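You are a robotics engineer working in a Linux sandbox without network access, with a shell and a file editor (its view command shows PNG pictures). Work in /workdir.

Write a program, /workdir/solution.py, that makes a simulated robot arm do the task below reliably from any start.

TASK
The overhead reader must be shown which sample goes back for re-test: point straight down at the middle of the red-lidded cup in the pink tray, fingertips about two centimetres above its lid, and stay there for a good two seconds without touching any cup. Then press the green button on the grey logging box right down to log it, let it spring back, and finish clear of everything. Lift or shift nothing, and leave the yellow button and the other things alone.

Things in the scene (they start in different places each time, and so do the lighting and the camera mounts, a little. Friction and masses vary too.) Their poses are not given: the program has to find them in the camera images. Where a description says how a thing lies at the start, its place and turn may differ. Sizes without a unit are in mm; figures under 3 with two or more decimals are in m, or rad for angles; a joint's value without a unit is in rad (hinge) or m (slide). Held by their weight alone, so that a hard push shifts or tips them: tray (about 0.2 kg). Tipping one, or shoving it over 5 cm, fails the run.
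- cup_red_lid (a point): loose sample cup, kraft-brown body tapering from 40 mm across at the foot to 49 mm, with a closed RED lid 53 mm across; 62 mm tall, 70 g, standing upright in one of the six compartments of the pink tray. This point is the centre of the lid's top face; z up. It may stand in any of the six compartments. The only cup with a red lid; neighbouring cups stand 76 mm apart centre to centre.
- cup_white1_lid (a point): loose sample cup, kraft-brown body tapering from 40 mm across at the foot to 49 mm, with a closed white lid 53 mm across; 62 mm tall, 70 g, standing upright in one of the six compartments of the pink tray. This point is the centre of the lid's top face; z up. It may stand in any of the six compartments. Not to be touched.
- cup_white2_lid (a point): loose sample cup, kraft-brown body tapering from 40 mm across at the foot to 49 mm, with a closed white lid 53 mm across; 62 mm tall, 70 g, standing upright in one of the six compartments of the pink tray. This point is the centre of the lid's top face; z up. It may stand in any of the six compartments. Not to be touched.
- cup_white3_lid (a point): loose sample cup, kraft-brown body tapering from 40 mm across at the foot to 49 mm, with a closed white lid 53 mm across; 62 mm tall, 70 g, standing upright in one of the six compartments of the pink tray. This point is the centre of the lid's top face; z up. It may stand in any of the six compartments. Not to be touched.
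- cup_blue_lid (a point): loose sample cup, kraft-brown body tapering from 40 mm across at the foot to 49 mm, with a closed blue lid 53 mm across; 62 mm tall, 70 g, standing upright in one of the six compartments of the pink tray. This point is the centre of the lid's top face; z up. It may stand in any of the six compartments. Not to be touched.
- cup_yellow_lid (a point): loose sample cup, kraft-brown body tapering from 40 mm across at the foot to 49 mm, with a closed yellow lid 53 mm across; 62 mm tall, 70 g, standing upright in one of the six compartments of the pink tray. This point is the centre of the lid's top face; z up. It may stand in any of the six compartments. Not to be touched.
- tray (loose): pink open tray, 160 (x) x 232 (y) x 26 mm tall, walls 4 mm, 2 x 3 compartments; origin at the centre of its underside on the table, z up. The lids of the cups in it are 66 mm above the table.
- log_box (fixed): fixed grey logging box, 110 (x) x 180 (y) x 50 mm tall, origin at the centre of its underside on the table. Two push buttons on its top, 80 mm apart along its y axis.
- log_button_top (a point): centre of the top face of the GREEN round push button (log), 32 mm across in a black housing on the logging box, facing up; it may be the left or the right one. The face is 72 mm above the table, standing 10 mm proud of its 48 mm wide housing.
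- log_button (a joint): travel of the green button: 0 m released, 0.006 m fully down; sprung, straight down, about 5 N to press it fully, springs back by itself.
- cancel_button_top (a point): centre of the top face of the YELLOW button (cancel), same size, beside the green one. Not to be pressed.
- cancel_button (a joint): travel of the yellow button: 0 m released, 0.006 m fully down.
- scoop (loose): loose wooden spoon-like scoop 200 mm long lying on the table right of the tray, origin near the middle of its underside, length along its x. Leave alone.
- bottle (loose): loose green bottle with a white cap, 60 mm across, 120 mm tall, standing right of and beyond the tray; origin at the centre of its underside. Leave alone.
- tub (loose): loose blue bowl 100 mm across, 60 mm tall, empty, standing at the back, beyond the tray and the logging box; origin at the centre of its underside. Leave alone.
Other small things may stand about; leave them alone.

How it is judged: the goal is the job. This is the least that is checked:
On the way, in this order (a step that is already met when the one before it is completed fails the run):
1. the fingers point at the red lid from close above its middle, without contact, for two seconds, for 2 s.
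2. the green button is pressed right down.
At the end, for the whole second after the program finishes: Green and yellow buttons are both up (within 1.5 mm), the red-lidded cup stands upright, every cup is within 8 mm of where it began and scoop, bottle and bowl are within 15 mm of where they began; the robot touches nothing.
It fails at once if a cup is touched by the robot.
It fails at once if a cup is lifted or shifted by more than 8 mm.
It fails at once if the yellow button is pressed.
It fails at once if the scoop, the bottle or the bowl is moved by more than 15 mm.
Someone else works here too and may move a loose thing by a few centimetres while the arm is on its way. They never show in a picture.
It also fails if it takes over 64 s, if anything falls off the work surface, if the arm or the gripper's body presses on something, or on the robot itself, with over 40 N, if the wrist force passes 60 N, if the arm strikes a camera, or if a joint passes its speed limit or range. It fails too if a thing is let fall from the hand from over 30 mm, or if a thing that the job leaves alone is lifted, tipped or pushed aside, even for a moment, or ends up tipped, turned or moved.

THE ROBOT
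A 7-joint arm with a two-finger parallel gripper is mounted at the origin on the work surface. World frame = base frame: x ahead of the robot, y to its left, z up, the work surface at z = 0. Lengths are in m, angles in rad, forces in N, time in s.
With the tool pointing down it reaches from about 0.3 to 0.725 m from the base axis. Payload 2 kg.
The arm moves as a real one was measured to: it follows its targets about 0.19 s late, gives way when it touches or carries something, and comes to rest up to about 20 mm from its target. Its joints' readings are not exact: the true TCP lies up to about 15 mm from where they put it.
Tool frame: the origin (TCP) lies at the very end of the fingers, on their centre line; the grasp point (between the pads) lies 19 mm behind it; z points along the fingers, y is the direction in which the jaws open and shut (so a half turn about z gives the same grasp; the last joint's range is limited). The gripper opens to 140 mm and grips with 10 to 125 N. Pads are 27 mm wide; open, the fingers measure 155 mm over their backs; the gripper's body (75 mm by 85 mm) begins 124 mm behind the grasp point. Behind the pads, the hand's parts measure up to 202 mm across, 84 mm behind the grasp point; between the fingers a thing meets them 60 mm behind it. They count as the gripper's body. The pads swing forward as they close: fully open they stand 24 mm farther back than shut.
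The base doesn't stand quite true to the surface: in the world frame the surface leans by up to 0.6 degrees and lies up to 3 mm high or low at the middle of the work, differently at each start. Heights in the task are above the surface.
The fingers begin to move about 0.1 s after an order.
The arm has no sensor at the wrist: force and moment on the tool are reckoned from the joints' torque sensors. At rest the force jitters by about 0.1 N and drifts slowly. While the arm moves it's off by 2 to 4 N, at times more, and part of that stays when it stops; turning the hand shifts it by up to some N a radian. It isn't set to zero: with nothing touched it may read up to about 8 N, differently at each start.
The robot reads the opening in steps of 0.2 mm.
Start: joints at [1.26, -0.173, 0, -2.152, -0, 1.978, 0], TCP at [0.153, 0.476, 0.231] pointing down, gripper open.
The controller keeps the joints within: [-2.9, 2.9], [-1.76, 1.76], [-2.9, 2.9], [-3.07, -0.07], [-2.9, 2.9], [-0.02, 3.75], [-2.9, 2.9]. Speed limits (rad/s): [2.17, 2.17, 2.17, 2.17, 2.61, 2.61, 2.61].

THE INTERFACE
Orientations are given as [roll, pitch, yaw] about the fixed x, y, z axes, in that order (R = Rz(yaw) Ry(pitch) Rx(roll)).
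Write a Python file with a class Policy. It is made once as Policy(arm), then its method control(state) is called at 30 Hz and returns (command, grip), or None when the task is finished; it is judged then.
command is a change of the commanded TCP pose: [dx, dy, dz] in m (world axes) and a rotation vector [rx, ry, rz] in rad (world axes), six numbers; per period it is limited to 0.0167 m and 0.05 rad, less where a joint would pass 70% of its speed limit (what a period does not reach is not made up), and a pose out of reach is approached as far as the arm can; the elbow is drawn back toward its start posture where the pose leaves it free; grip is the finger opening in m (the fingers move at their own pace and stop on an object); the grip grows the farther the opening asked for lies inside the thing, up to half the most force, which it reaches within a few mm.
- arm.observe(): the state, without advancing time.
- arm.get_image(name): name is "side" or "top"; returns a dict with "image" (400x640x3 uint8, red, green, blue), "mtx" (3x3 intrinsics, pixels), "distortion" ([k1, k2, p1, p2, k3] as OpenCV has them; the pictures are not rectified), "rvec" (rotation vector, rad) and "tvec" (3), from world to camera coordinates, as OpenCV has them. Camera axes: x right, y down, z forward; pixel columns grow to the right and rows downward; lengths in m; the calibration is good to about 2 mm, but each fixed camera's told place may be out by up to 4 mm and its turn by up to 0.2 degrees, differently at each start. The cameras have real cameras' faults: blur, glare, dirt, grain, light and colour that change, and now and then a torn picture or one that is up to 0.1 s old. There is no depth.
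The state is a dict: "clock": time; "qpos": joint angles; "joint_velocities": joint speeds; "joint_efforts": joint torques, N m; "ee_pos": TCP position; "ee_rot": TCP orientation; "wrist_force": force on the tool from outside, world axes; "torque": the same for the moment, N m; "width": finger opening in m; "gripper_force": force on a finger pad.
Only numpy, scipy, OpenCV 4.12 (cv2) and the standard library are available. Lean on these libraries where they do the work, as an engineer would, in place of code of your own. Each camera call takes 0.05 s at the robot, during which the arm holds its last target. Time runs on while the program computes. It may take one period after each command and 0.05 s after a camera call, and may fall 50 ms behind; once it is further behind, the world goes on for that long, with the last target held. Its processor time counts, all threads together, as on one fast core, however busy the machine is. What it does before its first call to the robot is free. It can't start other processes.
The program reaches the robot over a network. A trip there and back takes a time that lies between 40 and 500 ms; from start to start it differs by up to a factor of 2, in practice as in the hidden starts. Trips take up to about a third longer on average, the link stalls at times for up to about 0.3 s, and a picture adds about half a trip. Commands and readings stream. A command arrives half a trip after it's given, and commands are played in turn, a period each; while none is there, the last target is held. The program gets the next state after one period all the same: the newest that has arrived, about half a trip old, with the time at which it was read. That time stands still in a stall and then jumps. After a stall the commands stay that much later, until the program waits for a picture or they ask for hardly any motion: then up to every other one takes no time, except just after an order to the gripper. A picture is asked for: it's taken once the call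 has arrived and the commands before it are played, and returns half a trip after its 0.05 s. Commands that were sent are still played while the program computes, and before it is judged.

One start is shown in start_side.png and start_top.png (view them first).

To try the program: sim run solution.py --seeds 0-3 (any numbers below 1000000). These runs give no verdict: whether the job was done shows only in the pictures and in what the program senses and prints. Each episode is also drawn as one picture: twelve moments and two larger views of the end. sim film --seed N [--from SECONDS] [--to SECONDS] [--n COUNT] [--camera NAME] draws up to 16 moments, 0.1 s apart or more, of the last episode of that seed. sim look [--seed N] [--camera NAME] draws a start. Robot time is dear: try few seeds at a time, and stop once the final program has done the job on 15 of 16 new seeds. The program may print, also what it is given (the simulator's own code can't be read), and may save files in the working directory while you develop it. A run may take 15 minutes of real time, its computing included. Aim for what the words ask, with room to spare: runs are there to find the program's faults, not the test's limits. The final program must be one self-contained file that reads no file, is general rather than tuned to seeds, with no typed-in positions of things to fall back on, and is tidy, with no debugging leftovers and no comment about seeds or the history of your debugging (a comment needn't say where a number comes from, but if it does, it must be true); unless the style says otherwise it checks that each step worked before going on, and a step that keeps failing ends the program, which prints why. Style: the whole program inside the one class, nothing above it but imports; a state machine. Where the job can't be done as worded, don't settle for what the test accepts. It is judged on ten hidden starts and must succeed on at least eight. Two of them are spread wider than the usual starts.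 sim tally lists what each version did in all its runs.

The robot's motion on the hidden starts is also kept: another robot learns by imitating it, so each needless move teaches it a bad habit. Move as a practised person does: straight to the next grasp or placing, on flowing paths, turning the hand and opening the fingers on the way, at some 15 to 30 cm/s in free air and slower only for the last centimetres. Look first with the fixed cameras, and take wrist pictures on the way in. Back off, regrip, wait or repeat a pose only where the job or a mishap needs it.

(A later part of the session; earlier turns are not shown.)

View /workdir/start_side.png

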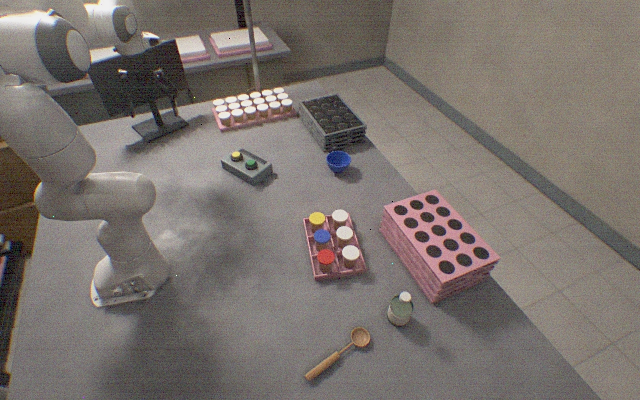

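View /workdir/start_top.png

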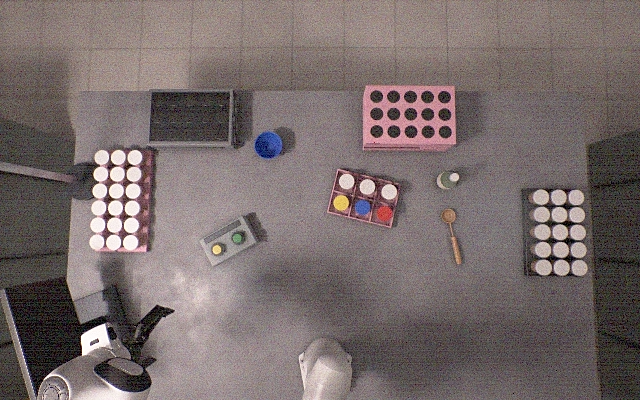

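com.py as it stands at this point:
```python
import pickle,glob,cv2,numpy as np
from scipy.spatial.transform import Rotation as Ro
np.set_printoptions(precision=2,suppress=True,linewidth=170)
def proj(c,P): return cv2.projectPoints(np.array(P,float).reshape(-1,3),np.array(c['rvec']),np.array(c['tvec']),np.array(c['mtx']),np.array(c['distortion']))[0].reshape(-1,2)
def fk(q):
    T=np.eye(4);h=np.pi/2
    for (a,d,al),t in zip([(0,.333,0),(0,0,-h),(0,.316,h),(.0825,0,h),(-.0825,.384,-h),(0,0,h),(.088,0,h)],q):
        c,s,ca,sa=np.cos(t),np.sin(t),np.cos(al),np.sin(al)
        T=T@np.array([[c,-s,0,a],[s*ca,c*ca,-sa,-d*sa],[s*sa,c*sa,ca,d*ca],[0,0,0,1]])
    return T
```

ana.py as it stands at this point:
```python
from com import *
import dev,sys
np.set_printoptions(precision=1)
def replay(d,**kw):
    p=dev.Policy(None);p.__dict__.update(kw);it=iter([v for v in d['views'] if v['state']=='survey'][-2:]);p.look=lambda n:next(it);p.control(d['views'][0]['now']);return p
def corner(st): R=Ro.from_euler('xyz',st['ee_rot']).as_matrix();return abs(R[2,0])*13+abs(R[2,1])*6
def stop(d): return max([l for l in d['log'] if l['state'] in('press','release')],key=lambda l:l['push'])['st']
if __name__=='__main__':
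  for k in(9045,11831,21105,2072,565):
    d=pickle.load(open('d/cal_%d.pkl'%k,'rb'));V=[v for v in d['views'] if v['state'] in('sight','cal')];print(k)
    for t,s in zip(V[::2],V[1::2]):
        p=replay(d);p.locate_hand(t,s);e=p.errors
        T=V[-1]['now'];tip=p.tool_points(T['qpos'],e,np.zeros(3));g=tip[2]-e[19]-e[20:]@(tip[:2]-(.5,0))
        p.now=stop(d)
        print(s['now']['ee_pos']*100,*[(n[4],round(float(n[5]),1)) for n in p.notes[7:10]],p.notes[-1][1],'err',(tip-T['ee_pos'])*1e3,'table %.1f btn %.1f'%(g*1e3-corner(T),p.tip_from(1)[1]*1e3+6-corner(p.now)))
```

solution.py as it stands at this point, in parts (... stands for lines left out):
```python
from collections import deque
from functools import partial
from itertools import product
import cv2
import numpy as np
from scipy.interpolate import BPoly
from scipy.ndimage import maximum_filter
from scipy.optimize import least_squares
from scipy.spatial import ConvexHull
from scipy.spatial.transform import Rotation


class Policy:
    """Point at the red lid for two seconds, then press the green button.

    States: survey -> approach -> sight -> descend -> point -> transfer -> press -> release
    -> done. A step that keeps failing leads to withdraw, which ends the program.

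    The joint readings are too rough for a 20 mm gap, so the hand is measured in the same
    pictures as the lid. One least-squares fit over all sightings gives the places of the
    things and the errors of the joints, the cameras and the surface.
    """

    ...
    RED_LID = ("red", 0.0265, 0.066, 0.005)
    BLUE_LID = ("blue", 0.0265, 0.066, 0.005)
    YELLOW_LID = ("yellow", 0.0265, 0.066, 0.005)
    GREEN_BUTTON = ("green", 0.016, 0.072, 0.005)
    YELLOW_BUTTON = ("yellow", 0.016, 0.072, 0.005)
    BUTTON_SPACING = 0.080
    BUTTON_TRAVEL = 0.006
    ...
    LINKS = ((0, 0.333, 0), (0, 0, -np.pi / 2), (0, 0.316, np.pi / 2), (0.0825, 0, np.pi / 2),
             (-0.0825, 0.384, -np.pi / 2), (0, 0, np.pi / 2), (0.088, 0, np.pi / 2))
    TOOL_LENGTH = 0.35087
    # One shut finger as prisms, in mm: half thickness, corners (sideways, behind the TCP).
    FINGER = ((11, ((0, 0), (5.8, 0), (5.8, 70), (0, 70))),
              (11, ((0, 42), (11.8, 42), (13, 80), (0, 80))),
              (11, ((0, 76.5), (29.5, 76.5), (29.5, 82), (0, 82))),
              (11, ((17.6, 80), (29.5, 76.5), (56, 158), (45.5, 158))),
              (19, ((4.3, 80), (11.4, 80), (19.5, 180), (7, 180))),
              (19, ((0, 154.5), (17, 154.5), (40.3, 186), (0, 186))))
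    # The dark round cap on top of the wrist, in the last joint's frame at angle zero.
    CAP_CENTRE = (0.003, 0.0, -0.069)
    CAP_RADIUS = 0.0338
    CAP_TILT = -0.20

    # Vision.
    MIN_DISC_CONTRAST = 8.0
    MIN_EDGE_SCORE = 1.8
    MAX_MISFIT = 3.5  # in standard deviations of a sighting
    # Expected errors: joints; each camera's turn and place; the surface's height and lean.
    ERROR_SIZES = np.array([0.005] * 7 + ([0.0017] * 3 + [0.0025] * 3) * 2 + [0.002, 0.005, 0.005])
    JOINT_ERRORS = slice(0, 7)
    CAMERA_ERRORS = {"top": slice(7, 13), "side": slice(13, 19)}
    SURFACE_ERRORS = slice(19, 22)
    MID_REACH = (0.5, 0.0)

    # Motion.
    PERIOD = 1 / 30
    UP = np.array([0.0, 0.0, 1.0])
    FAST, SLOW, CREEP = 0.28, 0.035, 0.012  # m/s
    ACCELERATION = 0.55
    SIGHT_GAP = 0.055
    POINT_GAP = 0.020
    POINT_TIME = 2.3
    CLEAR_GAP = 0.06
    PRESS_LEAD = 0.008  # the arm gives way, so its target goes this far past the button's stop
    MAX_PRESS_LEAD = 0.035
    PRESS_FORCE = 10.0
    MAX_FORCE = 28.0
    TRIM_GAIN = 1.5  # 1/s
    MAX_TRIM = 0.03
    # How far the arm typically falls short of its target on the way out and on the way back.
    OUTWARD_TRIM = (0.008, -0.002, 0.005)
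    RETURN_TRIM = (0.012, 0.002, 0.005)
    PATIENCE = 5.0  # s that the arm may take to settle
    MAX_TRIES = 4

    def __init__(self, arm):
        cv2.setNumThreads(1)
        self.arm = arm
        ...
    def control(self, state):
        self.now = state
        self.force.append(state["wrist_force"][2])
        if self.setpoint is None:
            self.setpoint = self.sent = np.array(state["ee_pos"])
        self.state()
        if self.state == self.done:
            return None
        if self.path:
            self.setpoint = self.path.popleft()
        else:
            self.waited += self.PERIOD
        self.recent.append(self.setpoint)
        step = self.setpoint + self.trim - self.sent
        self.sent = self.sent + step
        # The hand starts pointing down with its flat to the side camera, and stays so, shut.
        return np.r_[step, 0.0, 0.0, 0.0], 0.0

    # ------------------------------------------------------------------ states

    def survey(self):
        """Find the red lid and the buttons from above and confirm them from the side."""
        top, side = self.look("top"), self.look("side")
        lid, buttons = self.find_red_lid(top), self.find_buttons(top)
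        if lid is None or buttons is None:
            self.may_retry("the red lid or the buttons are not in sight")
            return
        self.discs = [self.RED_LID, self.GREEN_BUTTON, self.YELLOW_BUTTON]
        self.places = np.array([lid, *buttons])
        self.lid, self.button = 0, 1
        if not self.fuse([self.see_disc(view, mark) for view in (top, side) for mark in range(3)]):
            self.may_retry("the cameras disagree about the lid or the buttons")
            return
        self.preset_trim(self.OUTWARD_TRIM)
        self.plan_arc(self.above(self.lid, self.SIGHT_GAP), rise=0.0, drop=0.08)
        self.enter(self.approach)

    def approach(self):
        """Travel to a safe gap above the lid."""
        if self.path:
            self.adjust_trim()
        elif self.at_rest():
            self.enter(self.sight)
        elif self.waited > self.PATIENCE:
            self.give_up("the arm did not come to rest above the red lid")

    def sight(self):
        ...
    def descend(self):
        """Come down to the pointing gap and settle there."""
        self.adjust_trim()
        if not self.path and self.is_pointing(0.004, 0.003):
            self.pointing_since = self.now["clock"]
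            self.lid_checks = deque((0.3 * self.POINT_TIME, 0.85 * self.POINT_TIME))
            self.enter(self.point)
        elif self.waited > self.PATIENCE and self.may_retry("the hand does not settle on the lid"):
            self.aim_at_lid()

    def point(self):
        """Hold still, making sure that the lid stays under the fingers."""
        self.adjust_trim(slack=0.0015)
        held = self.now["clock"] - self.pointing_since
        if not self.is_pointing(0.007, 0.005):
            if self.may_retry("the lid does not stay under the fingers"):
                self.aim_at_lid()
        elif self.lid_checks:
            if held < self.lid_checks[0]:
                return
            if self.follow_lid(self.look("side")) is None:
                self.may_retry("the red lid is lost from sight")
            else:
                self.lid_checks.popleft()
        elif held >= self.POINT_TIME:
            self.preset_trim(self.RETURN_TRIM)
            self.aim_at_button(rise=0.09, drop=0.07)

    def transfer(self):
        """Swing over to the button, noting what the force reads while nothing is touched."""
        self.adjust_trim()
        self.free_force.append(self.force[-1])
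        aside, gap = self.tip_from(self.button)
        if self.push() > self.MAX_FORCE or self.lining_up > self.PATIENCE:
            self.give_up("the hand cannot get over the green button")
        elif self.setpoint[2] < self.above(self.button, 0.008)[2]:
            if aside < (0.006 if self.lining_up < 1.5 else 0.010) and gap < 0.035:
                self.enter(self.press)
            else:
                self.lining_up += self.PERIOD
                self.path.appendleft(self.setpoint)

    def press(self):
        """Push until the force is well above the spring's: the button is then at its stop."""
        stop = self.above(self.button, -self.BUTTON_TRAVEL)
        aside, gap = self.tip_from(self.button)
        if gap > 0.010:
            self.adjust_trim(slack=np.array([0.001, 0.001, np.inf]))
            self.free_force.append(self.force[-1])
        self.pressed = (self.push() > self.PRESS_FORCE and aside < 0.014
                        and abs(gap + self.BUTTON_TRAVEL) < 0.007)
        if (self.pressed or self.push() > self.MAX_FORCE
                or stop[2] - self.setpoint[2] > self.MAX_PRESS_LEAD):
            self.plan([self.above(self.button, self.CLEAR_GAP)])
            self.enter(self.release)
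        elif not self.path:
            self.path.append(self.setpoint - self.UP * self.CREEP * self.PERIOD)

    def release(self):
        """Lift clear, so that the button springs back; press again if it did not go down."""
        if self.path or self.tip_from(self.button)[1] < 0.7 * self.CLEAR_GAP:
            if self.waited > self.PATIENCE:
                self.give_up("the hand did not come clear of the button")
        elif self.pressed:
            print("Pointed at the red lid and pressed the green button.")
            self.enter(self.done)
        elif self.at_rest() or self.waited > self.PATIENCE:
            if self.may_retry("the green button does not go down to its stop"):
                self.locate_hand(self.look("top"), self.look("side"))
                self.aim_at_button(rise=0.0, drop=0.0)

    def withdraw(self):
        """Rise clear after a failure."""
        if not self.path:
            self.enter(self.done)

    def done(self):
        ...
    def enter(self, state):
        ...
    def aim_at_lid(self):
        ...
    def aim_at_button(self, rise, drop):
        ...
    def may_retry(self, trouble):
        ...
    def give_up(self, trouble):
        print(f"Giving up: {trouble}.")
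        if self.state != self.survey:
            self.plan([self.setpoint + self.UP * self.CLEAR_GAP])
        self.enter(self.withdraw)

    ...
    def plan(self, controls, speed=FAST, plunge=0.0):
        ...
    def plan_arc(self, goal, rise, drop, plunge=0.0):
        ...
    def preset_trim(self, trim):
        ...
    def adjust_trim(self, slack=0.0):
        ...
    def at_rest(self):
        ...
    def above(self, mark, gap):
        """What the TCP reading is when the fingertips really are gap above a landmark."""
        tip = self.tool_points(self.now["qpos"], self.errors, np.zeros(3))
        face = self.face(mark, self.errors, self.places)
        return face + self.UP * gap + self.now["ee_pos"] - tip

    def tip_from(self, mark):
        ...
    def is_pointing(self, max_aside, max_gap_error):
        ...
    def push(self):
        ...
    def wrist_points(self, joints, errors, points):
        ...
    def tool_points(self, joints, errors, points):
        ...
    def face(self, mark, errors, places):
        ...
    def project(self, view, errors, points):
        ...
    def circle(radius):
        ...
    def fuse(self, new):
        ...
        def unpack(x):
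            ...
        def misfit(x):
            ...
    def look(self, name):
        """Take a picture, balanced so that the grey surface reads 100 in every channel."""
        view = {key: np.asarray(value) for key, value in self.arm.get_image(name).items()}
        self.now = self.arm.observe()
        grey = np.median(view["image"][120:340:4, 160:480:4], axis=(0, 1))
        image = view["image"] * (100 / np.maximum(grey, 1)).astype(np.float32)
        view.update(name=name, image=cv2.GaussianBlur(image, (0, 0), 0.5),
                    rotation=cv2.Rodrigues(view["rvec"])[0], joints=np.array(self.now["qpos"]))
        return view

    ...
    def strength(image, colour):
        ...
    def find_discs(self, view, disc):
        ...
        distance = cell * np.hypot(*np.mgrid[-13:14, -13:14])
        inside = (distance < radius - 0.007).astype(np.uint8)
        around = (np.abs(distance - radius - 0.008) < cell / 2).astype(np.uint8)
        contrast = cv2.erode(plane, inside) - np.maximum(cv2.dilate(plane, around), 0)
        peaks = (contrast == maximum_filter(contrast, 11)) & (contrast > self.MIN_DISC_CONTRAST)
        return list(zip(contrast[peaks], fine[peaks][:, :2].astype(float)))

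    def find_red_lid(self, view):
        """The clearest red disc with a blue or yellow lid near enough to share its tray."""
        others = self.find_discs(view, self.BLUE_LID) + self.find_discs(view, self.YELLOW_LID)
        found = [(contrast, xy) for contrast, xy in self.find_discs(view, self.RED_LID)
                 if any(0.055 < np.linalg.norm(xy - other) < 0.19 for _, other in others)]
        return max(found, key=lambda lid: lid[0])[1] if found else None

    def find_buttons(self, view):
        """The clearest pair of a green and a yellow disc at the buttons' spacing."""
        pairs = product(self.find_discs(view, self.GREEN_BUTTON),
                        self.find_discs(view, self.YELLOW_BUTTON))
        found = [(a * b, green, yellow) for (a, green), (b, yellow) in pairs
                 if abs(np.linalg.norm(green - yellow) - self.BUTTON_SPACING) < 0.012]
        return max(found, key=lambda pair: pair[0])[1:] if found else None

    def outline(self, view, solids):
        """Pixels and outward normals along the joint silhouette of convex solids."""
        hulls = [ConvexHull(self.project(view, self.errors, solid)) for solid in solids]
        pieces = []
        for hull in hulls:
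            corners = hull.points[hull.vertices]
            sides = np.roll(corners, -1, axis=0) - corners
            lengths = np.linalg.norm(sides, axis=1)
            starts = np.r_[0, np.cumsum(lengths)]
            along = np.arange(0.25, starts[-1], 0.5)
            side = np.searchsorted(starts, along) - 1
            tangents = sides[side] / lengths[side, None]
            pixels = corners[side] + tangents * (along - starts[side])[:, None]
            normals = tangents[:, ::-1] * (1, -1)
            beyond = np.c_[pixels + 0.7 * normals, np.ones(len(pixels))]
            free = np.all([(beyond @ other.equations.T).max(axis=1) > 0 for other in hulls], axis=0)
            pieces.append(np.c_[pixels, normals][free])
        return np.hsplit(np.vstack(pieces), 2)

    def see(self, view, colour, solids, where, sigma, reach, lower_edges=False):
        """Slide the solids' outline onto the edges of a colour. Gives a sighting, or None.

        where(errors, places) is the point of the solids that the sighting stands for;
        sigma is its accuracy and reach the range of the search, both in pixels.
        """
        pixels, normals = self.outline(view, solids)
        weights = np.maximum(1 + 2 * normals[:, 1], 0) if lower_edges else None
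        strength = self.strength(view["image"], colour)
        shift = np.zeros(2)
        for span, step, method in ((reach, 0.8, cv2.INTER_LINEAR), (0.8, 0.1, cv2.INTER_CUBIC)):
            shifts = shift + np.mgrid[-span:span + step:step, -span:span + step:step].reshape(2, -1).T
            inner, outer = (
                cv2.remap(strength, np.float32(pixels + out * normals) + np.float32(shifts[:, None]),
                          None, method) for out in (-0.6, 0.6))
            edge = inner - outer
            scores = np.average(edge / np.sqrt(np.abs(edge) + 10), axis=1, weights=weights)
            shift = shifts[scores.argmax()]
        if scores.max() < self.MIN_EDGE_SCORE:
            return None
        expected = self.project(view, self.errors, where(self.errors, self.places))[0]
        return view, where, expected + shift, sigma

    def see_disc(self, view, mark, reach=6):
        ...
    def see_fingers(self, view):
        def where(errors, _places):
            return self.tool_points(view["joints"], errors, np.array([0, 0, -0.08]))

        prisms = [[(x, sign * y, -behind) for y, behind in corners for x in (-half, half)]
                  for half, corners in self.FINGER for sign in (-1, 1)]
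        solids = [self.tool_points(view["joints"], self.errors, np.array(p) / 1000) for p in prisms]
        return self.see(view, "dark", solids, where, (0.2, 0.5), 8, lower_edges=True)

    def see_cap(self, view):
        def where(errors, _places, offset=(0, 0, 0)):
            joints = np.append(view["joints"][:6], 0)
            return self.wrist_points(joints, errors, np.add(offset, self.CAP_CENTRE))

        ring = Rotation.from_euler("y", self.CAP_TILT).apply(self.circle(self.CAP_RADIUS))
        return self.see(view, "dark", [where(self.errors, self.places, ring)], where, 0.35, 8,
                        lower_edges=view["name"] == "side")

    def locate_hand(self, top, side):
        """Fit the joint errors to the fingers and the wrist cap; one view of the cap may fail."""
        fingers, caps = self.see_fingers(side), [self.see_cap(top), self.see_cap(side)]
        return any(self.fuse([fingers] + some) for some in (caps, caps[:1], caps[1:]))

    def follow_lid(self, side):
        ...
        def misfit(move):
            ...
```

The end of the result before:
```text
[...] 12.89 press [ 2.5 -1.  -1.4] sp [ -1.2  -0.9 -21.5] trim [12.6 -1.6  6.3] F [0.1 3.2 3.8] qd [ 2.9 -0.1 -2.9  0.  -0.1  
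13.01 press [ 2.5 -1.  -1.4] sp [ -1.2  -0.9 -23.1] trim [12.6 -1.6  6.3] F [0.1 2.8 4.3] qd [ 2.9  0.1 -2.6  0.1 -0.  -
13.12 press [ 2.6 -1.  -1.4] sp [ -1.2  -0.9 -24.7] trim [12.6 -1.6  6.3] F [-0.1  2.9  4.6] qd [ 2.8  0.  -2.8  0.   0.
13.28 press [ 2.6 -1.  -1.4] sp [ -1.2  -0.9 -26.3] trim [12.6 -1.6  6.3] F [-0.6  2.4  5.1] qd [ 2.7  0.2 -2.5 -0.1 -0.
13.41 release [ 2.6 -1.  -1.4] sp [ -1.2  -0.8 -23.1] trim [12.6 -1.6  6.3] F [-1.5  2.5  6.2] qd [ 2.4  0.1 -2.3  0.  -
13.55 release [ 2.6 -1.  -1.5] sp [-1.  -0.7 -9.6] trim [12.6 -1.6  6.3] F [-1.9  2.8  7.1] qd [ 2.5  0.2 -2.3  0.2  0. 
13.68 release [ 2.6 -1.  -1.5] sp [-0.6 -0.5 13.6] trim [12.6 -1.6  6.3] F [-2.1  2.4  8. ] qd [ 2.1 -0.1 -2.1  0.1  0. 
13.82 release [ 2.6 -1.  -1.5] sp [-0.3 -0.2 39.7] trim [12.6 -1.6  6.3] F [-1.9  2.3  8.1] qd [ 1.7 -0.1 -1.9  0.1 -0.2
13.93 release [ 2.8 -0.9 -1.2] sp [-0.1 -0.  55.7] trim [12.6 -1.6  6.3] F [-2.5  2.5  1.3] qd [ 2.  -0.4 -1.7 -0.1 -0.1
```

```bash
cd /workdir; python3 - <<'E'
s=open('solution.py').read()
def rep(a,b):
    global s
    assert s.count(a)==1,a
    s=s.replace(a,b)
rep('''    # The dark round cap''','''    PAD_OVERHANG = 0.0037  # the pads make contact this far beyond the end of that outline
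    # The dark round cap''')
rep('''tip = self.tool_points(self.now["qpos"], self.errors, np.zeros(3))''','''tip = self.tool_points(self.now["qpos"], self.errors, np.array([0, 0, self.PAD_OVERHANG]))''')
rep("POINT_GAP = 0.020\n","POINT_GAP = 0.0215  # the arm sinks a little as it settles\n")
rep("0.28, 0.035, 0.012","0.28, 0.035, 0.018")
rep("PRESS_LEAD = 0.008 ","PRESS_LEAD = 0.018 ")
rep("MAX_PRESS_LEAD = 0.035","MAX_PRESS_LEAD = 0.045")
rep('''        if self.path:
            self.adjust_trim()
        elif self.at_rest():''','''        if self.at_rest():''')
rep("slack=0.0015","slack=0.001")
rep("is_pointing(0.007, 0.005)","is_pointing(0.007, 0.007)")
rep('''        self.adjust_trim()
        self.free_force.append(self.force[-1])
        aside, gap = self.tip_from(self.button)
''','''        self.free_force.append(self.force[-1])
        aside, gap = self.tip_from(self.button)
        if aside < 0.08:
            self.adjust_trim()
''')
rep('''            print("Pointed at the red lid and pressed the green button.")
            self.enter(self.done)
''','''            self.enter(self.inspect)
''')
rep('''    def withdraw(''','''    def inspect(self):
        """See that the green button is back up."""
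        sunk, _ = self.see_move(self.look("side"), self.button, -self.UP[None], reach=4)
        if sunk is not None and sunk[0] < 0.7 * self.BUTTON_TRAVEL:
            print("Pointed at the red lid and pressed the green button.")
            self.enter(self.done)
        else:
            self.may_retry("the green button is not seen to spring back")

    def withdraw(''')
rep("    -> done. A step","    -> inspect -> done. A step")
rep("if self.state != self.survey:","if self.state not in (self.survey, self.inspect):")
rep("def see_cap(self, view):","def see_cap(self, view, reach=8):")
rep("where, 0.35, 8,","where, 0.35, reach,")
s=s[:s.index('    def locate_hand')]+'''    def see_move(self, view, mark, directions, reach):
        """How far a landmark has gone along each direction, with the sighting; or two Nones."""
        sighting = self.see_disc(view, mark, reach)
        if sighting is None:
            return None, None
        face, pixel = self.face(mark, self.errors, self.places), sighting[2]

        def misfit(move):
            return self.project(view, self.errors, face + move @ directions)[0] - pixel

        return least_squares(misfit, np.zeros(len(directions)), method="lm").x, sighting

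    def locate_hand(self, top, side):
        """Fit the joint errors to the fingers and the wrist cap; one view of the cap may fail."""
        fingers = self.see_fingers(side)
        if not self.fuse([fingers, self.see_cap(top)]):
            return self.fuse([fingers, self.see_cap(side)])
        # From the side the cap is easily mistaken for the background, so look only close by.
        self.fuse([self.see_cap(side, reach=1.6)])
        return True

    def follow_lid(self, side):
        """Find the red lid again. Gives how far it has moved, or None if that is not clear."""
        level = np.eye(3)[:2]
        first, _ = self.see_move(side, self.lid, level, reach=28)
        if first is None:
            return None
        if np.linalg.norm(first) < 0.004:
            return np.linalg.norm(first)
        move, sighting = self.see_move(self.look("side"), self.lid, level, reach=28)
        if move is None or np.linalg.norm(move - first) > 0.003:
            return None
        # The earlier sightings still hold for the old place, so this is a new landmark.
        self.places = np.vstack([self.places, self.places[self.lid] + move])
        self.discs.append(self.RED_LID)
        self.lid = len(self.discs) - 1
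        view, _, pixel, sigma = sighting
        self.sightings.append((view, partial(self.face, self.lid), pixel, sigma))
        return np.linalg.norm(move)
'''
open('solution.py','w').write(s)
m=open('mkdev.sh').read()
m=m.replace("    def control(s,st):","""    def see_move(s,v,k,*a,**kw):
        r=super().see_move(v,k,*a,**kw)
        if k==1 and r[0] is not None: s.tl.append('(sunk %.1f)'%(r[0][0]*1e3))
        return r
    def control(s,st):""")
open('mkdev.sh','w').write(m)
E
sh mkdev.sh; cat > lat.py <<'E'
from ana import *
for k in(9045,11831,21105,2072,565):
    d=pickle.load(open('d/cal_%d.pkl'%k,'rb'));V=[v for v in d['views'] if v['state'] in('sight','cal')]
    p=replay(d);p.locate_hand(*V[:2]);p.see_fingers(V[2]);p.see_fingers(V[3]);print(k,V[2]['now']['ee_pos']*100,p.notes[-2:])
E
python3 lat.py; rm d/run_*; sim run dev.py --seeds 10-15
```

```text
9045 [51.9 16.8 13.5] [('see', 'top', 'dark', 12, array([8., 7.]), np.float64(1.1)), ('see', 'side', 'dark', 12, array([-0.2,  1.1]), np.float64(6.1))]
11831 [40.2 24.1 13.2] [('see', 'top', 'dark', 12, array([1.5, 3.7]), np.float64(1.3)), ('see', 'side', 'dark', 12, array([0.3, 0.3]), np.float64(5.7))]
21105 [46.9 41.2 13. ] [('see', 'top', 'dark', 12, array([ 0.6, -0.3]), np.float64(2.1)), ('see', 'side', 'dark', 12, array([-0.1,  1.6]), np.float64(5.8))]
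2072 [48.4 30.9 12.9] [('see', 'top', 'dark', 12, array([ 6.2, -1.4]), np.float64(1.5)), ('see', 'side', 'dark', 12, array([0., 2.]), np.float64(5.5))]
565 [48.1 39.2 13.2] [('see', 'top', 'dark', 12, array([-0.3,  0.4]), np.float64(1.8)), ('see', 'side', 'dark', 12, array([-0.5,  0.9]), np.float64(5.6))]
seed 10: ran (16.66 s, 0.17 s of it while the program computed)
  peaks (forces smoothed over 0.04 s; joint_speed as a share of its limit): {'wrist_N': 17.61, 'joint_speed': 0.35}
  printed:
    Pointed at the red lid and pressed the green button.
    30172 approach 0.6 sight 4.6 (lid 0.0) descend 5.5 point 6.7 (lid 1.0) (lid 0.7) transfer 9.1 press 12.0 release 13.4 inspect 14.6 (sunk 0.0) done 15.2
    point [ 3.  -2.2 19.5] [ 3.6  0.5 24.3] lowest 19.5
    press [ 5.4 -0.2 -5.4] 17.2 N tcp err [-2.5  1.4 -0.2] places [ 581.5 -178.   534.4  312.2]
seed 11: ran (16.48 s, 0.17 s of it while the program computed)
  peaks (forces smoothed over 0.04 s; joint_speed as a share of its limit): {'wrist_N': 15.85, 'joint_speed': 0.38}
  printed:
    Pointed at the red lid and pressed the green button.
    13387 approach 0.6 sight 4.7 (lid 0.7) descend 5.5 point 6.7 (lid 0.7) (lid 0.7) transfer 9.0 press 12.3 release 13.6 inspect 14.7 (sunk 0.0) done 15.1
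    point [ 0.7 -3.6 22.9] [ 1.5 -1.5 24.3] lowest 22.9
    press [ 4.5  3.1 -5.5] 14.0 N tcp err [-0.   2.7  3.9] places [ 384.5 -315.2  509.2  282.7]
seed 12: ran (15.65 s, 0.17 s of it while the program computed)
  peaks (forces smoothed over 0.04 s; joint_speed as a share of its limit): {'wrist_N': 16.08, 'joint_speed': 0.33}
  printed:
    Pointed at the red lid and pressed the green button.
    13481 approach 0.5 sight 4.6 (lid 0.9) descend 5.3 point 6.4 (lid 0.3) (lid 0.3) transfer 8.7 press 11.5 release 12.9 inspect 13.9 (sunk 1.5) done 14.3
    point [ 0.4  0.4 19.7] [ 2.   1.3 24.1] lowest 19.7
    press [ 4.5 -1.8 -3.8] 13.3 N tcp err [-4.3  2.1  0.4] places [ 638.  -118.1  546.   327.3]
seed 13: ran (15.02 s, 0.21 s of it while the program computed)
  peaks (forces smoothed over 0.04 s; joint_speed as a share of its limit): {'wrist_N': 15.32, 'joint_speed': 0.3}
  printed:
    Pointed at the red lid and pressed the green button.
    4949 approach 0.5 sight 3.9 (lid 0.5) descend 4.5 point 5.7 (lid 1.3) (lid 1.3) transfer 8.1 press 11.0 release 12.2 inspect 13.2 (sunk -0.4) done 13.5
    point [ 1.7 -1.9 21.2] [ 2.6  2.5 24.5] lowest 21.1
    press [ 5.2  0.5 -5.6] 14.5 N tcp err [-2.3  0.5 -0. ] places [532.8 -84.2 417.  391.4]
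seed 14: ran (15.82 s, 0.15 s of it while the program computed)
  peaks (forces smoothed over 0.04 s; joint_speed as a share of its limit): {'wrist_N': 13.84, 'joint_speed': 0.38}
  printed:
    Pointed at the red lid and pressed the green button.
    22379 approach 0.6 sight 4.5 (lid 0.5) descend 5.2 point 6.3 (lid 0.5) (lid 0.4) transfer 8.6 press 11.8 release 13.0 inspect 14.0 (sunk 2.1) done 14.4
    point [ 1.  -0.4 18.9] [ 3.1  2.4 24.2] lowest 18.9
    press [ 4.2 -2.4 -6.2] 15.2 N tcp err [-2.9  2.8  0. ] places [ 523.4 -230.5  602.2  318.5]
seed 15: ran (15.25 s, 0.16 s of it while the program computed)
  peaks (forces smoothed over 0.04 s; joint_speed as a share of its limit): {'wrist_N': 15.58, 'joint_speed': 0.35}
  printed:
    Pointed at the red lid and pressed the green button.
    3967 approach 0.4 sight 4.3 (lid 0.5) descend 4.9 point 6.0 (lid 0.5) (lid 0.5) transfer 8.3 press 10.9 release 12.3 inspect 13.4 (sunk 0.1) done 13.9
    point [ 0.7 -0.5 20.6] [ 2.6  2.3 24.4] lowest 20.4
    press [-0.4  1.  -5.8] 16.5 N tcp err [-2.1  1.1  1.2] places [ 480.4 -228.5  434.4  177.2]
seed 10 drawn, picture: /workdir/pics/film_23_10.png
seed 11 drawn, picture: /workdir/pics/film_23_11.png
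seed 12 drawn, picture: /workdir/pics/film_23_12.png
seed 13 drawn, picture: /workdir/pics/film_23_13.png
seed 14 drawn, picture: /workdir/pics/film_23_14.png
seed 15 drawn, picture: /workdir/pics/film_23_15.png
6 run
```

```bash
cd /workdir; sed -i 's/RETURN_TRIM = (0.012,/RETURN_TRIM = (0.009,/; s/POINT_GAP = 0.0215.*/POINT_GAP = 0.020/' solution.py; sh mkdev.sh
cat > hov.py <<'E'
from com import *
L=[]
for f in sorted(glob.glob('d/run_*')):
    d=pickle.load(open(f,'rb'));V=[v for v in d['views'] if v['state']=='point']
    if not V: continue
    c=V[-1];u=proj(c,np.r_[d['places'][0 if len(d['places'])==3 else -1],.1])[0].round()
    im=cv2.resize(cv2.getRectSubPix(np.clip(c['image'][...,::-1]*1.3,0,255).astype('u1'),(61,61),tuple(u)),None,fx=5,fy=5,interpolation=cv2.INTER_CUBIC);cv2.putText(im,f[6:-4],(3,15),0,.5,(0,255,0));L.append(im)
    m={}
    for n in d['notes']:
        if n[0]=='see': k=n[1][0]+n[2][0]+str(n[3]);m[k]=min(m.get(k,99),round(float(n[5]),1))
    print(f,m,max(n[1] for n in d['notes'] if n[0]=='fuse'),'tilt %.1f'%max(np.degrees(np.hypot(*Ro.from_euler('xyz',l['st']['ee_rot']).as_matrix()[:2,2])) for l in d['log'] if l['state']=='point'))
while len(L)%6:L.append(0*L[0])
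cv2.imwrite('a.png',np.vstack([np.hstack(L[i:i+6]) for i in range(0,len(L),6)]))
E
python3 hov.py
sed 's/^class Policy(Base)/class Dev(Base)/' dev.py > mv.py; cat >> mv.py <<'E'

class Policy(Dev):
    CASE={30172:((-.015,-.04),0),4949:((.04,.02),0),22379:((-.02,-.025),1)}
    def survey(s):
        super().survey()
        o,s.late=s.CASE[int(abs(s.views[0]['tvec'][0])*1e6)]
        s.places=np.vstack([s.places,s.places[0]+o]);s.discs.append(s.RED_LID);s.lid=3;v=s.views[1]
        s.sightings.append((v,partial(s.face,3),s.project(v,s.errors,s.face(3,s.errors,s.places))[0],.3))
        s.plan_arc(s.above(3,s.SIGHT_GAP),0,.08)
    def follow_lid(s,v):
        if s.late and s.state==s.sight: return 0.
        m=super().follow_lid(v); print('vs survey',((s.places[s.lid]-s.places[0])*1e3).round(1),s.notes[-1][-1]); return m
E
sim run mv.py --seeds 10,13,14
```

View /workdir/a.png

```text
d/run_13387.pkl {'tr1': 2.6, 'tg1': 2.4, 'ty1': 2.4, 'sr1': 4.2, 'sg1': 3.0, 'sy1': 5.3, 'sd12': 5.3, 'td1': 2.9, 'sd1': 6.4} 1.3 tilt 1.6
d/run_13481.pkl {'tr1': 4.0, 'tg1': 3.1, 'ty1': 4.0, 'sr1': 4.1, 'sg1': 3.7, 'sy1': 5.2, 'sd12': 5.4, 'td1': 7.2, 'sd1': 9.2} 2.1 tilt 1.3
d/run_22379.pkl {'tr1': 4.3, 'tg1': 3.0, 'ty1': 3.9, 'sr1': 4.0, 'sg1': 3.8, 'sy1': 4.8, 'sd12': 5.5, 'td1': 7.7, 'sd1': 6.7} 1.3 tilt 1.3
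d/run_30172.pkl {'tr1': 4.0, 'tg1': 3.1, 'ty1': 4.9, 'sr1': 3.4, 'sg1': 3.1, 'sy1': 5.6, 'sd12': 5.6, 'td1': 7.7, 'sd1': 6.8} 1.4 tilt 1.3
d/run_3967.pkl {'tr1': 4.2, 'tg1': 2.8, 'ty1': 4.2, 'sr1': 4.2, 'sg1': 3.7, 'sy1': 5.3, 'sd12': 5.5, 'td1': 8.4, 'sd1': 7.9} 1.5 tilt 1.5
d/run_4949.pkl {'tr1': 4.3, 'tg1': 2.2, 'ty1': 3.5, 'sr1': 3.8, 'sg1': 3.0, 'sy1': 4.4, 'sd12': 6.4, 'td1': 6.8, 'sd1': 6.4} 1.4 tilt 1.5
seed 10: ran (19.22 s, 0.32 s of it while the program computed)
  peaks (forces smoothed over 0.04 s; joint_speed as a share of its limit): {'wrist_N': 16.85, 'joint_speed': 0.37}
  printed:
    vs survey [0.2 0.1] 3.6
    RETRY the red lid keeps moving
    vs survey [0.2 0.1] 4.5
    vs survey [0.2 0.1] 3.7
    vs survey [0.2 0.1] 3.5
    Pointed at the red lid and pressed the green button.
    30172 approach 0.6 sight 4.7 (lid 43.0) approach 6.3 sight 7.3 (lid 0.6) descend 8.1 point 9.3 (lid 1.3) (lid 0.9) transfer 12.0 press 14.9 release 16.2 inspect 17.3 (sunk 0.0) done 17.8
    point [ 1.7 -2.2 19.7] [ 2.  -0.2 22.9] lowest 19.6
    press [ 3.4 -2.  -5. ] 15.9 N tcp err [-2.6  1.4 -0.1] places [ 581.5 -177.9  534.5  312.3]
seed 13: ran (17.98 s, 0.33 s of it while the program computed)
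  peaks (forces smoothed over 0.04 s; joint_speed as a share of its limit): {'wrist_N': 17.89, 'joint_speed': 0.3}
  printed:
    vs survey [-0.8 -0.3] 4.4
    RETRY the red lid keeps moving
    vs survey [-0.8 -0.4] 4.4
    vs survey [-0.8 -0.4] 3.9
    vs survey [-0.8 -0.4] 3.9
    Pointed at the red lid and pressed the green button.
    4949 approach 0.5 sight 4.0 (lid 45.4) approach 5.0 sight 6.0 (lid 0.3) descend 6.6 point 8.3 (lid 0.5) (lid 0.3) transfer 10.6 press 13.5 release 14.9 inspect 16.1 (sunk -1.0) done 16.6
    point [-1.4  0.4 21.3] [-0.7  0.9 23. ] lowest 21.3
    press [ 4.4 -1.  -5.8] 15.5 N tcp err [-2.5 -0.4 -0.4] places [533.2 -84.  417.4 391.7]
seed 14: ran (18.22 s, 0.16 s of it while the program computed)
  peaks (forces smoothed over 0.04 s; joint_speed as a share of its limit): {'wrist_N': 14.23, 'joint_speed': 0.4}
  printed:
    vs survey [-0.2  0.2] 3.5
    RETRY the lid does not stay under the fingers
    vs survey [-0.2  0.2] 4.2
    vs survey [-0.2  0.2] 4.2
    Pointed at the red lid and pressed the green button.
    22379 approach 0.6 sight 4.5 descend 5.2 point 6.3 (lid 32.0) descend 7.7 point 8.5 (lid 0.3) (lid 0.0) transfer 10.8 press 13.9 release 15.2 inspect 16.3 (sunk 2.1) done 16.8
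    point [-16.9 -22.5  18. ] [ 3.   5.1 22.8] lowest 17.8
    press [ 2.8 -4.4 -6.4] 14.8 N tcp err [-3.1  2.3 -0.4] places [ 523.1 -230.7  601.9  318.3]
seed 10 drawn, picture: /workdir/pics/film_26_10.png
seed 13 drawn, picture: /workdir/pics/film_26_13.png
seed 14 drawn, picture: /workdir/pics/film_26_14.png
3 run
```

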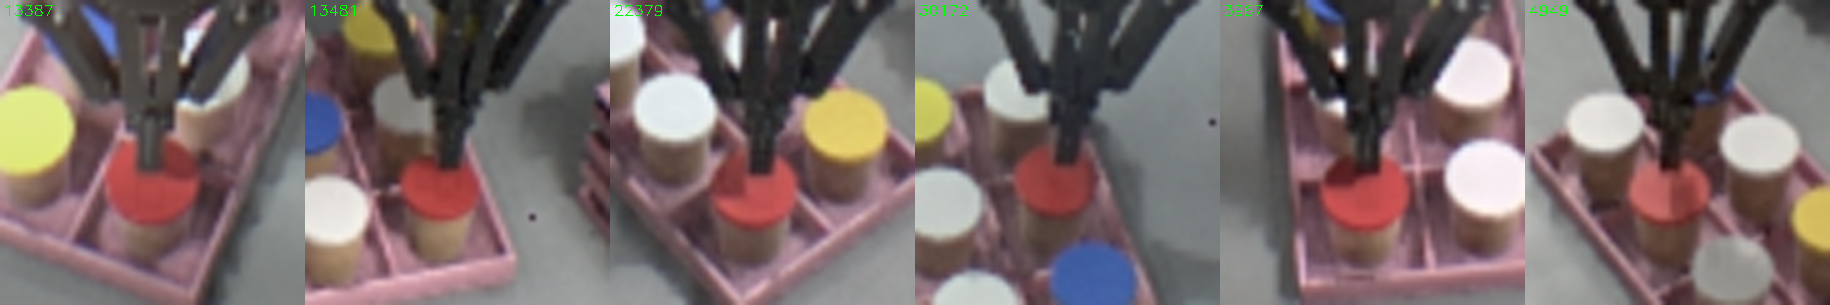

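```bash
cd /workdir; cat > mar.py <<'E'
from com import *
import dev
p=dev.Policy(None);L=[]
def show(v): print(v['name'],*[(k[0][0],sorted([int(c) for c,_ in p.find_discs(v,k)])[::-1][:4]) for k in(p.RED_LID,p.BLUE_LID,p.YELLOW_LID,p.GREEN_BUTTON,p.YELLOW_BUTTON)],p.find_red_lid(v),p.find_buttons(v))
p.MIN_DISC_CONTRAST=1
for f in sorted(glob.glob('d/run_*')+glob.glob('d/cal_*')):
    d=pickle.load(open(f,'rb'));show(d['views'][0]);show(d['views'][1])
    if '13387' in f or '4949' in f: L.append(np.hstack([d['views'][i]['image'][...,::-1]*1.3 for i in(0,2)]))
cv2.imwrite('a.png',np.vstack(L).clip(0,255).astype('u1'))
class A:
    def get_image(s,n): v=d['views'][n=='side'];return dict({k:v[k] for k in('mtx','distortion','rvec','tvec')},image=cv2.imread('start_%s.png'%n)[...,::-1])
    def observe(s): return d['views'][0]['now']
p.arm=A();show(p.look('top'));show(p.look('side'))
E
python3 mar.py | sed 's/array//g'
```

View /workdir/a.png

```text
top ('r', [58]) ('b', [54]) ('y', [60, 7, 6, 1]) ('g', [25, 5, 4, 4]) ('y', [56, 15, 8, 4]) [0.63 0.06] (([0.38, 0.24]), ([0.39, 0.16]))
side ('r', [60]) ('b', [56]) ('y', [62, 9]) ('g', [23, 2, 2, 1]) ('y', [49, 12, 7, 7]) [0.64 0.04] (([0.39, 0.23]), ([0.39, 0.15]))
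top ('r', [36, 2]) ('b', [36]) ('y', [54, 10, 9, 9]) ('g', [37]) ('y', [48, 15, 7, 5]) [ 0.56 -0.23] (([0.46, 0.31]), ([0.48, 0.39]))
side ('r', [22]) ('b', [22]) ('y', [29, 2]) ('g', [27, 2, 2, 1]) ('y', [35, 7, 6, 6]) [ 0.56 -0.24] (([0.46, 0.3 ]), ([0.48, 0.38]))
top ('r', [41, 1]) ('b', [51]) ('y', [50, 14, 6]) ('g', [26, 1, 1, 1]) ('y', [51, 13, 7, 2]) [ 0.49 -0.07] (([0.45, 0.41]), ([0.43, 0.33]))
side ('r', [23]) ('b', [42, 1]) ('y', [48, 2]) ('g', [19]) ('y', [28, 10, 3, 2]) [ 0.48 -0.07] (([0.45, 0.41]), ([0.43, 0.33]))
top ('r', [40, 3]) ('b', [39]) ('y', [54, 10, 7]) ('g', [28]) ('y', [43, 14, 7, 1]) [0.51 0.04] (([0.46, 0.39]), ([0.44, 0.31]))
side ('r', [33, 2]) ('b', [33]) ('y', [49, 4]) ('g', [21, 2, 1, 1]) ('y', [26, 9, 6, 5]) [0.51 0.04] (([0.46, 0.39]), ([0.44, 0.3 ]))
top ('r', [46, 3]) ('b', [40]) ('y', [55, 11, 4, 2]) ('g', [28]) ('y', [49, 13, 5, 1]) [ 0.51 -0.2 ] (([0.5 , 0.17]), ([0.5 , 0.25]))
side ('r', [46, 2]) ('b', [48]) ('y', [53, 2, 1]) ('g', [25]) ('y', [46, 9, 3, 1]) [ 0.51 -0.2 ] (([0.5 , 0.17]), ([0.49, 0.25]))
top ('r', [19]) ('b', [25, 4, 3, 1]) ('y', [12, 4, 3]) ('g', [23]) ('y', [26, 4]) [ 0.38 -0.31] (([0.5 , 0.28]), ([0.52, 0.21]))
side ('r', [49, 3, 3]) ('b', [52, 3]) ('y', [58, 6, 4]) ('g', [24]) ('y', [43, 10, 6, 5]) [ 0.38 -0.32] (([0.51, 0.28]), ([0.52, 0.2 ]))
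top ('r', [45, 3]) ('b', [47]) ('y', [56, 13, 7]) ('g', [28, 1]) ('y', [47, 17, 8, 1]) [ 0.63 -0.12] (([0.54, 0.33]), ([0.57, 0.4 ]))
side ('r', [49, 3]) ('b', [60]) ('y', [42, 5]) ('g', [24, 1]) ('y', [37, 10, 9, 8]) [ 0.63 -0.12] (([0.53, 0.32]), ([0.56, 0.4 ]))
top ('r', [47, 2]) ('b', [42]) ('y', [47, 9, 4]) ('g', [30]) ('y', [48, 12, 5]) [ 0.52 -0.23] (([0.6 , 0.32]), ([0.63, 0.25]))
side ('r', [51]) ('b', [49]) ('y', [57, 6]) ('g', [26, 1, 1]) ('y', [33, 11, 8, 8]) [ 0.52 -0.23] (([0.59, 0.31]), ([0.63, 0.24]))
top ('r', [41, 3]) ('b', [44]) ('y', [68, 16, 5, 2]) ('g', [28, 3, 2, 2]) ('y', [61, 20, 5, 1]) [ 0.58 -0.18] (([0.53, 0.31]), ([0.55, 0.39]))
side ('r', [49, 3]) ('b', [45]) ('y', [58, 7, 5, 4]) ('g', [21]) ('y', [50, 14, 2, 2]) [ 0.58 -0.17] (([0.53, 0.32]), ([0.54, 0.4 ]))
top ('r', [52, 2]) ('b', [60]) ('y', [63, 14, 8]) ('g', [27]) ('y', [54, 16, 6]) [ 0.48 -0.22] (([0.43, 0.18]), ([0.47, 0.25]))
side ('r', [57, 2]) ('b', [51]) ('y', [50, 5, 5]) ('g', [27]) ('y', [41, 11, 4, 4]) [ 0.47 -0.23] (([0.43, 0.17]), ([0.47, 0.24]))
top ('r', [45]) ('b', [41, 2]) ('y', [44, 5, 3, 1]) ('g', [15, 1, 1, 1]) ('y', [37, 14, 6, 2]) [ 0.53 -0.08] (([0.41, 0.39]), ([0.37, 0.46]))
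side ('r', [35]) ('b', [35, 1]) ('y', [44, 2, 1]) ('g', [20]) ('y', [34, 7, 6, 4]) [ 0.53 -0.09] (([0.41, 0.39]), ([0.36, 0.46]))
top ('r', [46, 1]) ('b', [53]) ('y', [62, 5, 4, 1]) ('g', [24, 4, 3, 3]) ('y', [50, 16, 2, 1]) [ 0.52 -0.21] (([0.44, 0.3 ]), ([0.4 , 0.37]))
side ('r', [44]) ('b', [52]) ('y', [49, 2, 2, 1]) ('g', [22, 4, 2, 1]) ('y', [36, 9, 4, 4]) [ 0.5 -0.2] (([0.41, 0.31]), ([0.37, 0.39]))
```

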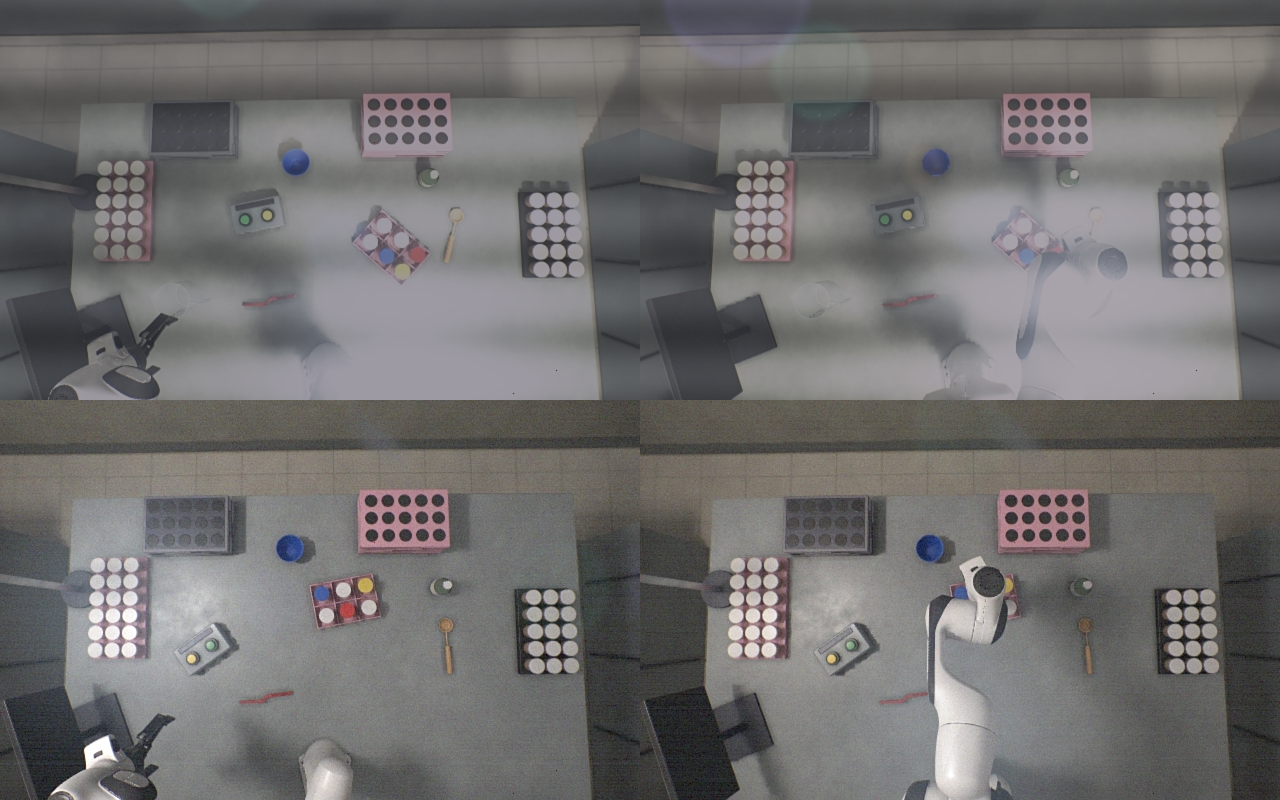

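```bash
cd /workdir; python3 - <<'E'
s=open('solution.py').read()
def rep(a,b):
    global s
    assert s.count(a)==1,a
    s=s.replace(a,b)
def between(a,b,new):
    global s
    i=s.index(a);j=s.index(b,i);s=s[:i]+new+s[j:]
between('    def survey(','        self.preset_trim(self.OUTWARD','''    def survey(self):
        """Find the red lid and the buttons, in both cameras unless one stays blind to them."""
        views = self.look("top"), self.look("side")
        lid, buttons = self.find_red_lid(views), self.find_buttons(views)
        if lid is None or buttons is None:
            self.may_retry("the red lid or the buttons are not in sight")
            return
        self.discs = [self.RED_LID, self.GREEN_BUTTON, self.YELLOW_BUTTON]
        self.places = np.array([lid, *buttons])
        self.lid, self.button = 0, 1
        trouble = "the cameras do not confirm the lid and the buttons"
        needed = 1 if trouble in self.tries else 2
        seen = [[sighting for view in views if (sighting := self.see_disc(view, mark))]
                for mark in range(len(self.discs))]
        if min(map(len, seen)) < needed or not self.fuse(sum(seen, [])):
            self.may_retry(trouble)
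            return
''')
between('    def find_red_lid(','    def outline(','''    def find_red_lid(self, views):
        """The clearest red disc with a blue or yellow lid near enough to share its tray."""
        found = []
        for view in views:
            others = self.find_discs(view, self.BLUE_LID) + self.find_discs(view, self.YELLOW_LID)
            pairs = product(self.find_discs(view, self.RED_LID), others)
            found += [(a * b, red) for (a, red), (b, other) in pairs
                      if 0.055 < np.linalg.norm(red - other) < 0.19]
        return max(found, key=lambda lid: lid[0])[1] if found else None

    def find_buttons(self, views):
        """The clearest pair of a green and a yellow disc at the buttons' spacing."""
        found = []
        for view in views:
            pairs = product(self.find_discs(view, self.GREEN_BUTTON),
                            self.find_discs(view, self.YELLOW_BUTTON))
            found += [(a * b, green, yellow) for (a, green), (b, yellow) in pairs
                      if abs(np.linalg.norm(green - yellow) - self.BUTTON_SPACING) < 0.012]
        return max(found, key=lambda pair: pair[0])[1:] if found else None

    def clarity(self, view, pixel):
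        """Contrast around a pixel, from 1 in a clear picture down to 0 under glare."""
        patch = cv2.getRectSubPix(view["image"], (51, 51), tuple(map(float, pixel)))
        return min(1.0, float(patch.mean(axis=2).std()) / self.CLEAR_CONTRAST)

    def is_washed_out(self, view, mark):
        pixel = self.project(view, self.errors, self.face(mark, self.errors, self.places))[0]
        return self.clarity(view, pixel) < 0.4

''')
rep("    MIN_DISC_CONTRAST = 8.0\n","    MIN_DISC_CONTRAST = 5.0\n    CLEAR_CONTRAST = 28.0\n")
rep('''        strength = self.strength(view["image"], colour)
''','''        expected = self.project(view, self.errors, where(self.errors, self.places))[0]
        strength = self.strength(view["image"], colour) / max(self.clarity(view, expected), 0.25)
''')
rep('''        expected = self.project(view, self.errors, where(self.errors, self.places))[0]
        return view''','''        return view''')
between('    def locate_hand(','    def follow_lid(','''    def locate_hand(self, top, side):
        """Fit the joint errors to the fingers and the wrist cap, as far as they can be seen."""
        fingers, cap = self.see_fingers(side), self.see_cap(top)
        if self.fuse([fingers, cap]) or (self.is_washed_out(side, self.lid) and self.fuse([cap])):
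            # From the side the cap is easily mistaken for the background: look only close by.
            self.fuse([self.see_cap(side, reach=1.6)])
            return True
        return self.fuse([fingers, self.see_cap(side)])

''')
rep('''        if first is None:
            return None
''','''        if first is None:
            if not self.is_washed_out(side, self.lid):
                return None
            print("Glare hides the red lid from the side: keeping to where it was last seen.")
            return 0.0
''')
rep('''            shifts = shift + np.mgrid[-span:span + step:step, -span:span + step:step].reshape(2, -1).T
            inner, outer = (
                cv2.remap(strength, np.float32(pixels + out * normals) + np.float32(shifts[:, None]),
                          None, method) for out in (-0.6, 0.6))
''','''            axis = slice(-span, span + step / 2, step)
            shifts = np.float32(shift + np.mgrid[axis, axis].reshape(2, -1).T)
            inner, outer = (
                cv2.remap(strength, np.float32(pixels + out * normals) + shifts[:, None],
                          None, method) for out in (-0.6, 0.6))
''')
open('solution.py','w').write(s)
E
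sh mkdev.sh; cat > glare.py <<'E'
from ana import *
import io,contextlib
rng=np.random.default_rng(0)
def run(d,cam,a):
    def veil(v):
        if v['name']!=cam: return v
        u=proj(v,np.r_[d['places'][0],.066])[0];y,x=np.mgrid[:400,:640];m=(a*np.exp(-(np.hypot(x-u[0],y-u[1])/130)**3))[...,None]
        return dict(v,image=np.float32(v['image']*(1-m)+m*(125,120,132)+cv2.GaussianBlur(rng.normal(0,3,(400,640,3)),(0,0),.6)))
    p=dev.Policy(None);S={v['name']:v for v in d['views'][:2]};p.look=lambda n:veil(S[n])
    for i in range(6):
        if p.state==p.survey:p.control(d['views'][0]['now'])
    if p.state!=p.approach: return 'survey'
    S={v['name']:v for v in d['views'] if v['state']=='sight'};p.enter(p.sight)
    for i in range(6):
        if p.state==p.sight:p.control(S['side']['now'])
    return p.above(p.lid,0)*1e3 if p.state==p.descend else p.state.__name__
for f in sorted(glob.glob('d/run_*')+glob.glob('d/cal_*')):
    d=pickle.load(open(f,'rb'))
    with contextlib.redirect_stdout(io.StringIO()):
        r0=run(d,'',0);R=[run(d,c,a) for c in('top','side') for a in(.6,.8,.9,1)]
    print(f[6:-4],*[r if type(r)==str else (r-r0).round().astype(int) for r in R])
E
python3 glare.py
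```

```text
11831 [0 0 0] [ 0 -1  0] [-1 -1  1] [-1 -2  1] [0 0 0] [0 0 0] approach [-2  0 -1]
2072 [0 0 0] [-1  0  0] [-1  0  1] [-1 -1  1] [0 0 0] [0 0 0] [ 9 -8 -1] [-1  1  0]
21105 [0 0 0] [ 0  1 -1] [ 0 -1  1] [0 0 0] [0 0 0] [0 0 0] [ 2  4 -4] [0 0 0]
565 [ 0  1 -1] [ 2  2 -1] [0 0 0] [0 0 1] [1 0 0] [1 0 1] withdraw [-3 -1 -2]
9045 [1 0 0] [ 0 -1  0] [-2 -4  3] [ 0  1 -1] [0 0 0] [0 0 0] [-1  0 -1] [1 0 1]
13387 [-1  0  1] [ 0  1 -1] [ 0  2 -2] [1 0 0] [0 0 0] [0 0 0] approach [-2  2 -1]
13481 [-1 -2  2] [ 1  1 -1] [ 0  2 -2] [-1 -1  1] [0 0 0] [1 0 1] [0 0 0] [-3  0 -3]
22379 [-1  0  1] [-1  0  1] [ 0 -2  2] [ 0  1 -1] [1 0 0] approach approach [ 0  0 -1]
30172 [0 0 0] [ 0  2 -1] [1 0 0] [ 0 -1  1] [0 0 0] [ 0 -1 -1] approach [-1  1 -1]
3967 [ 0  1 -1] [-1 -1  2] [-1  2 -1] [-1 -1  2] [0 0 0] [0 1 1] [0 1 1] [-2  2  1]
4949 [ 1  2 -1] [ 0  1 -1] [ 2  1 -1] [-1 -2  2] [1 0 1] [1 0 0] [1 0 1] [-1  1  1]
```

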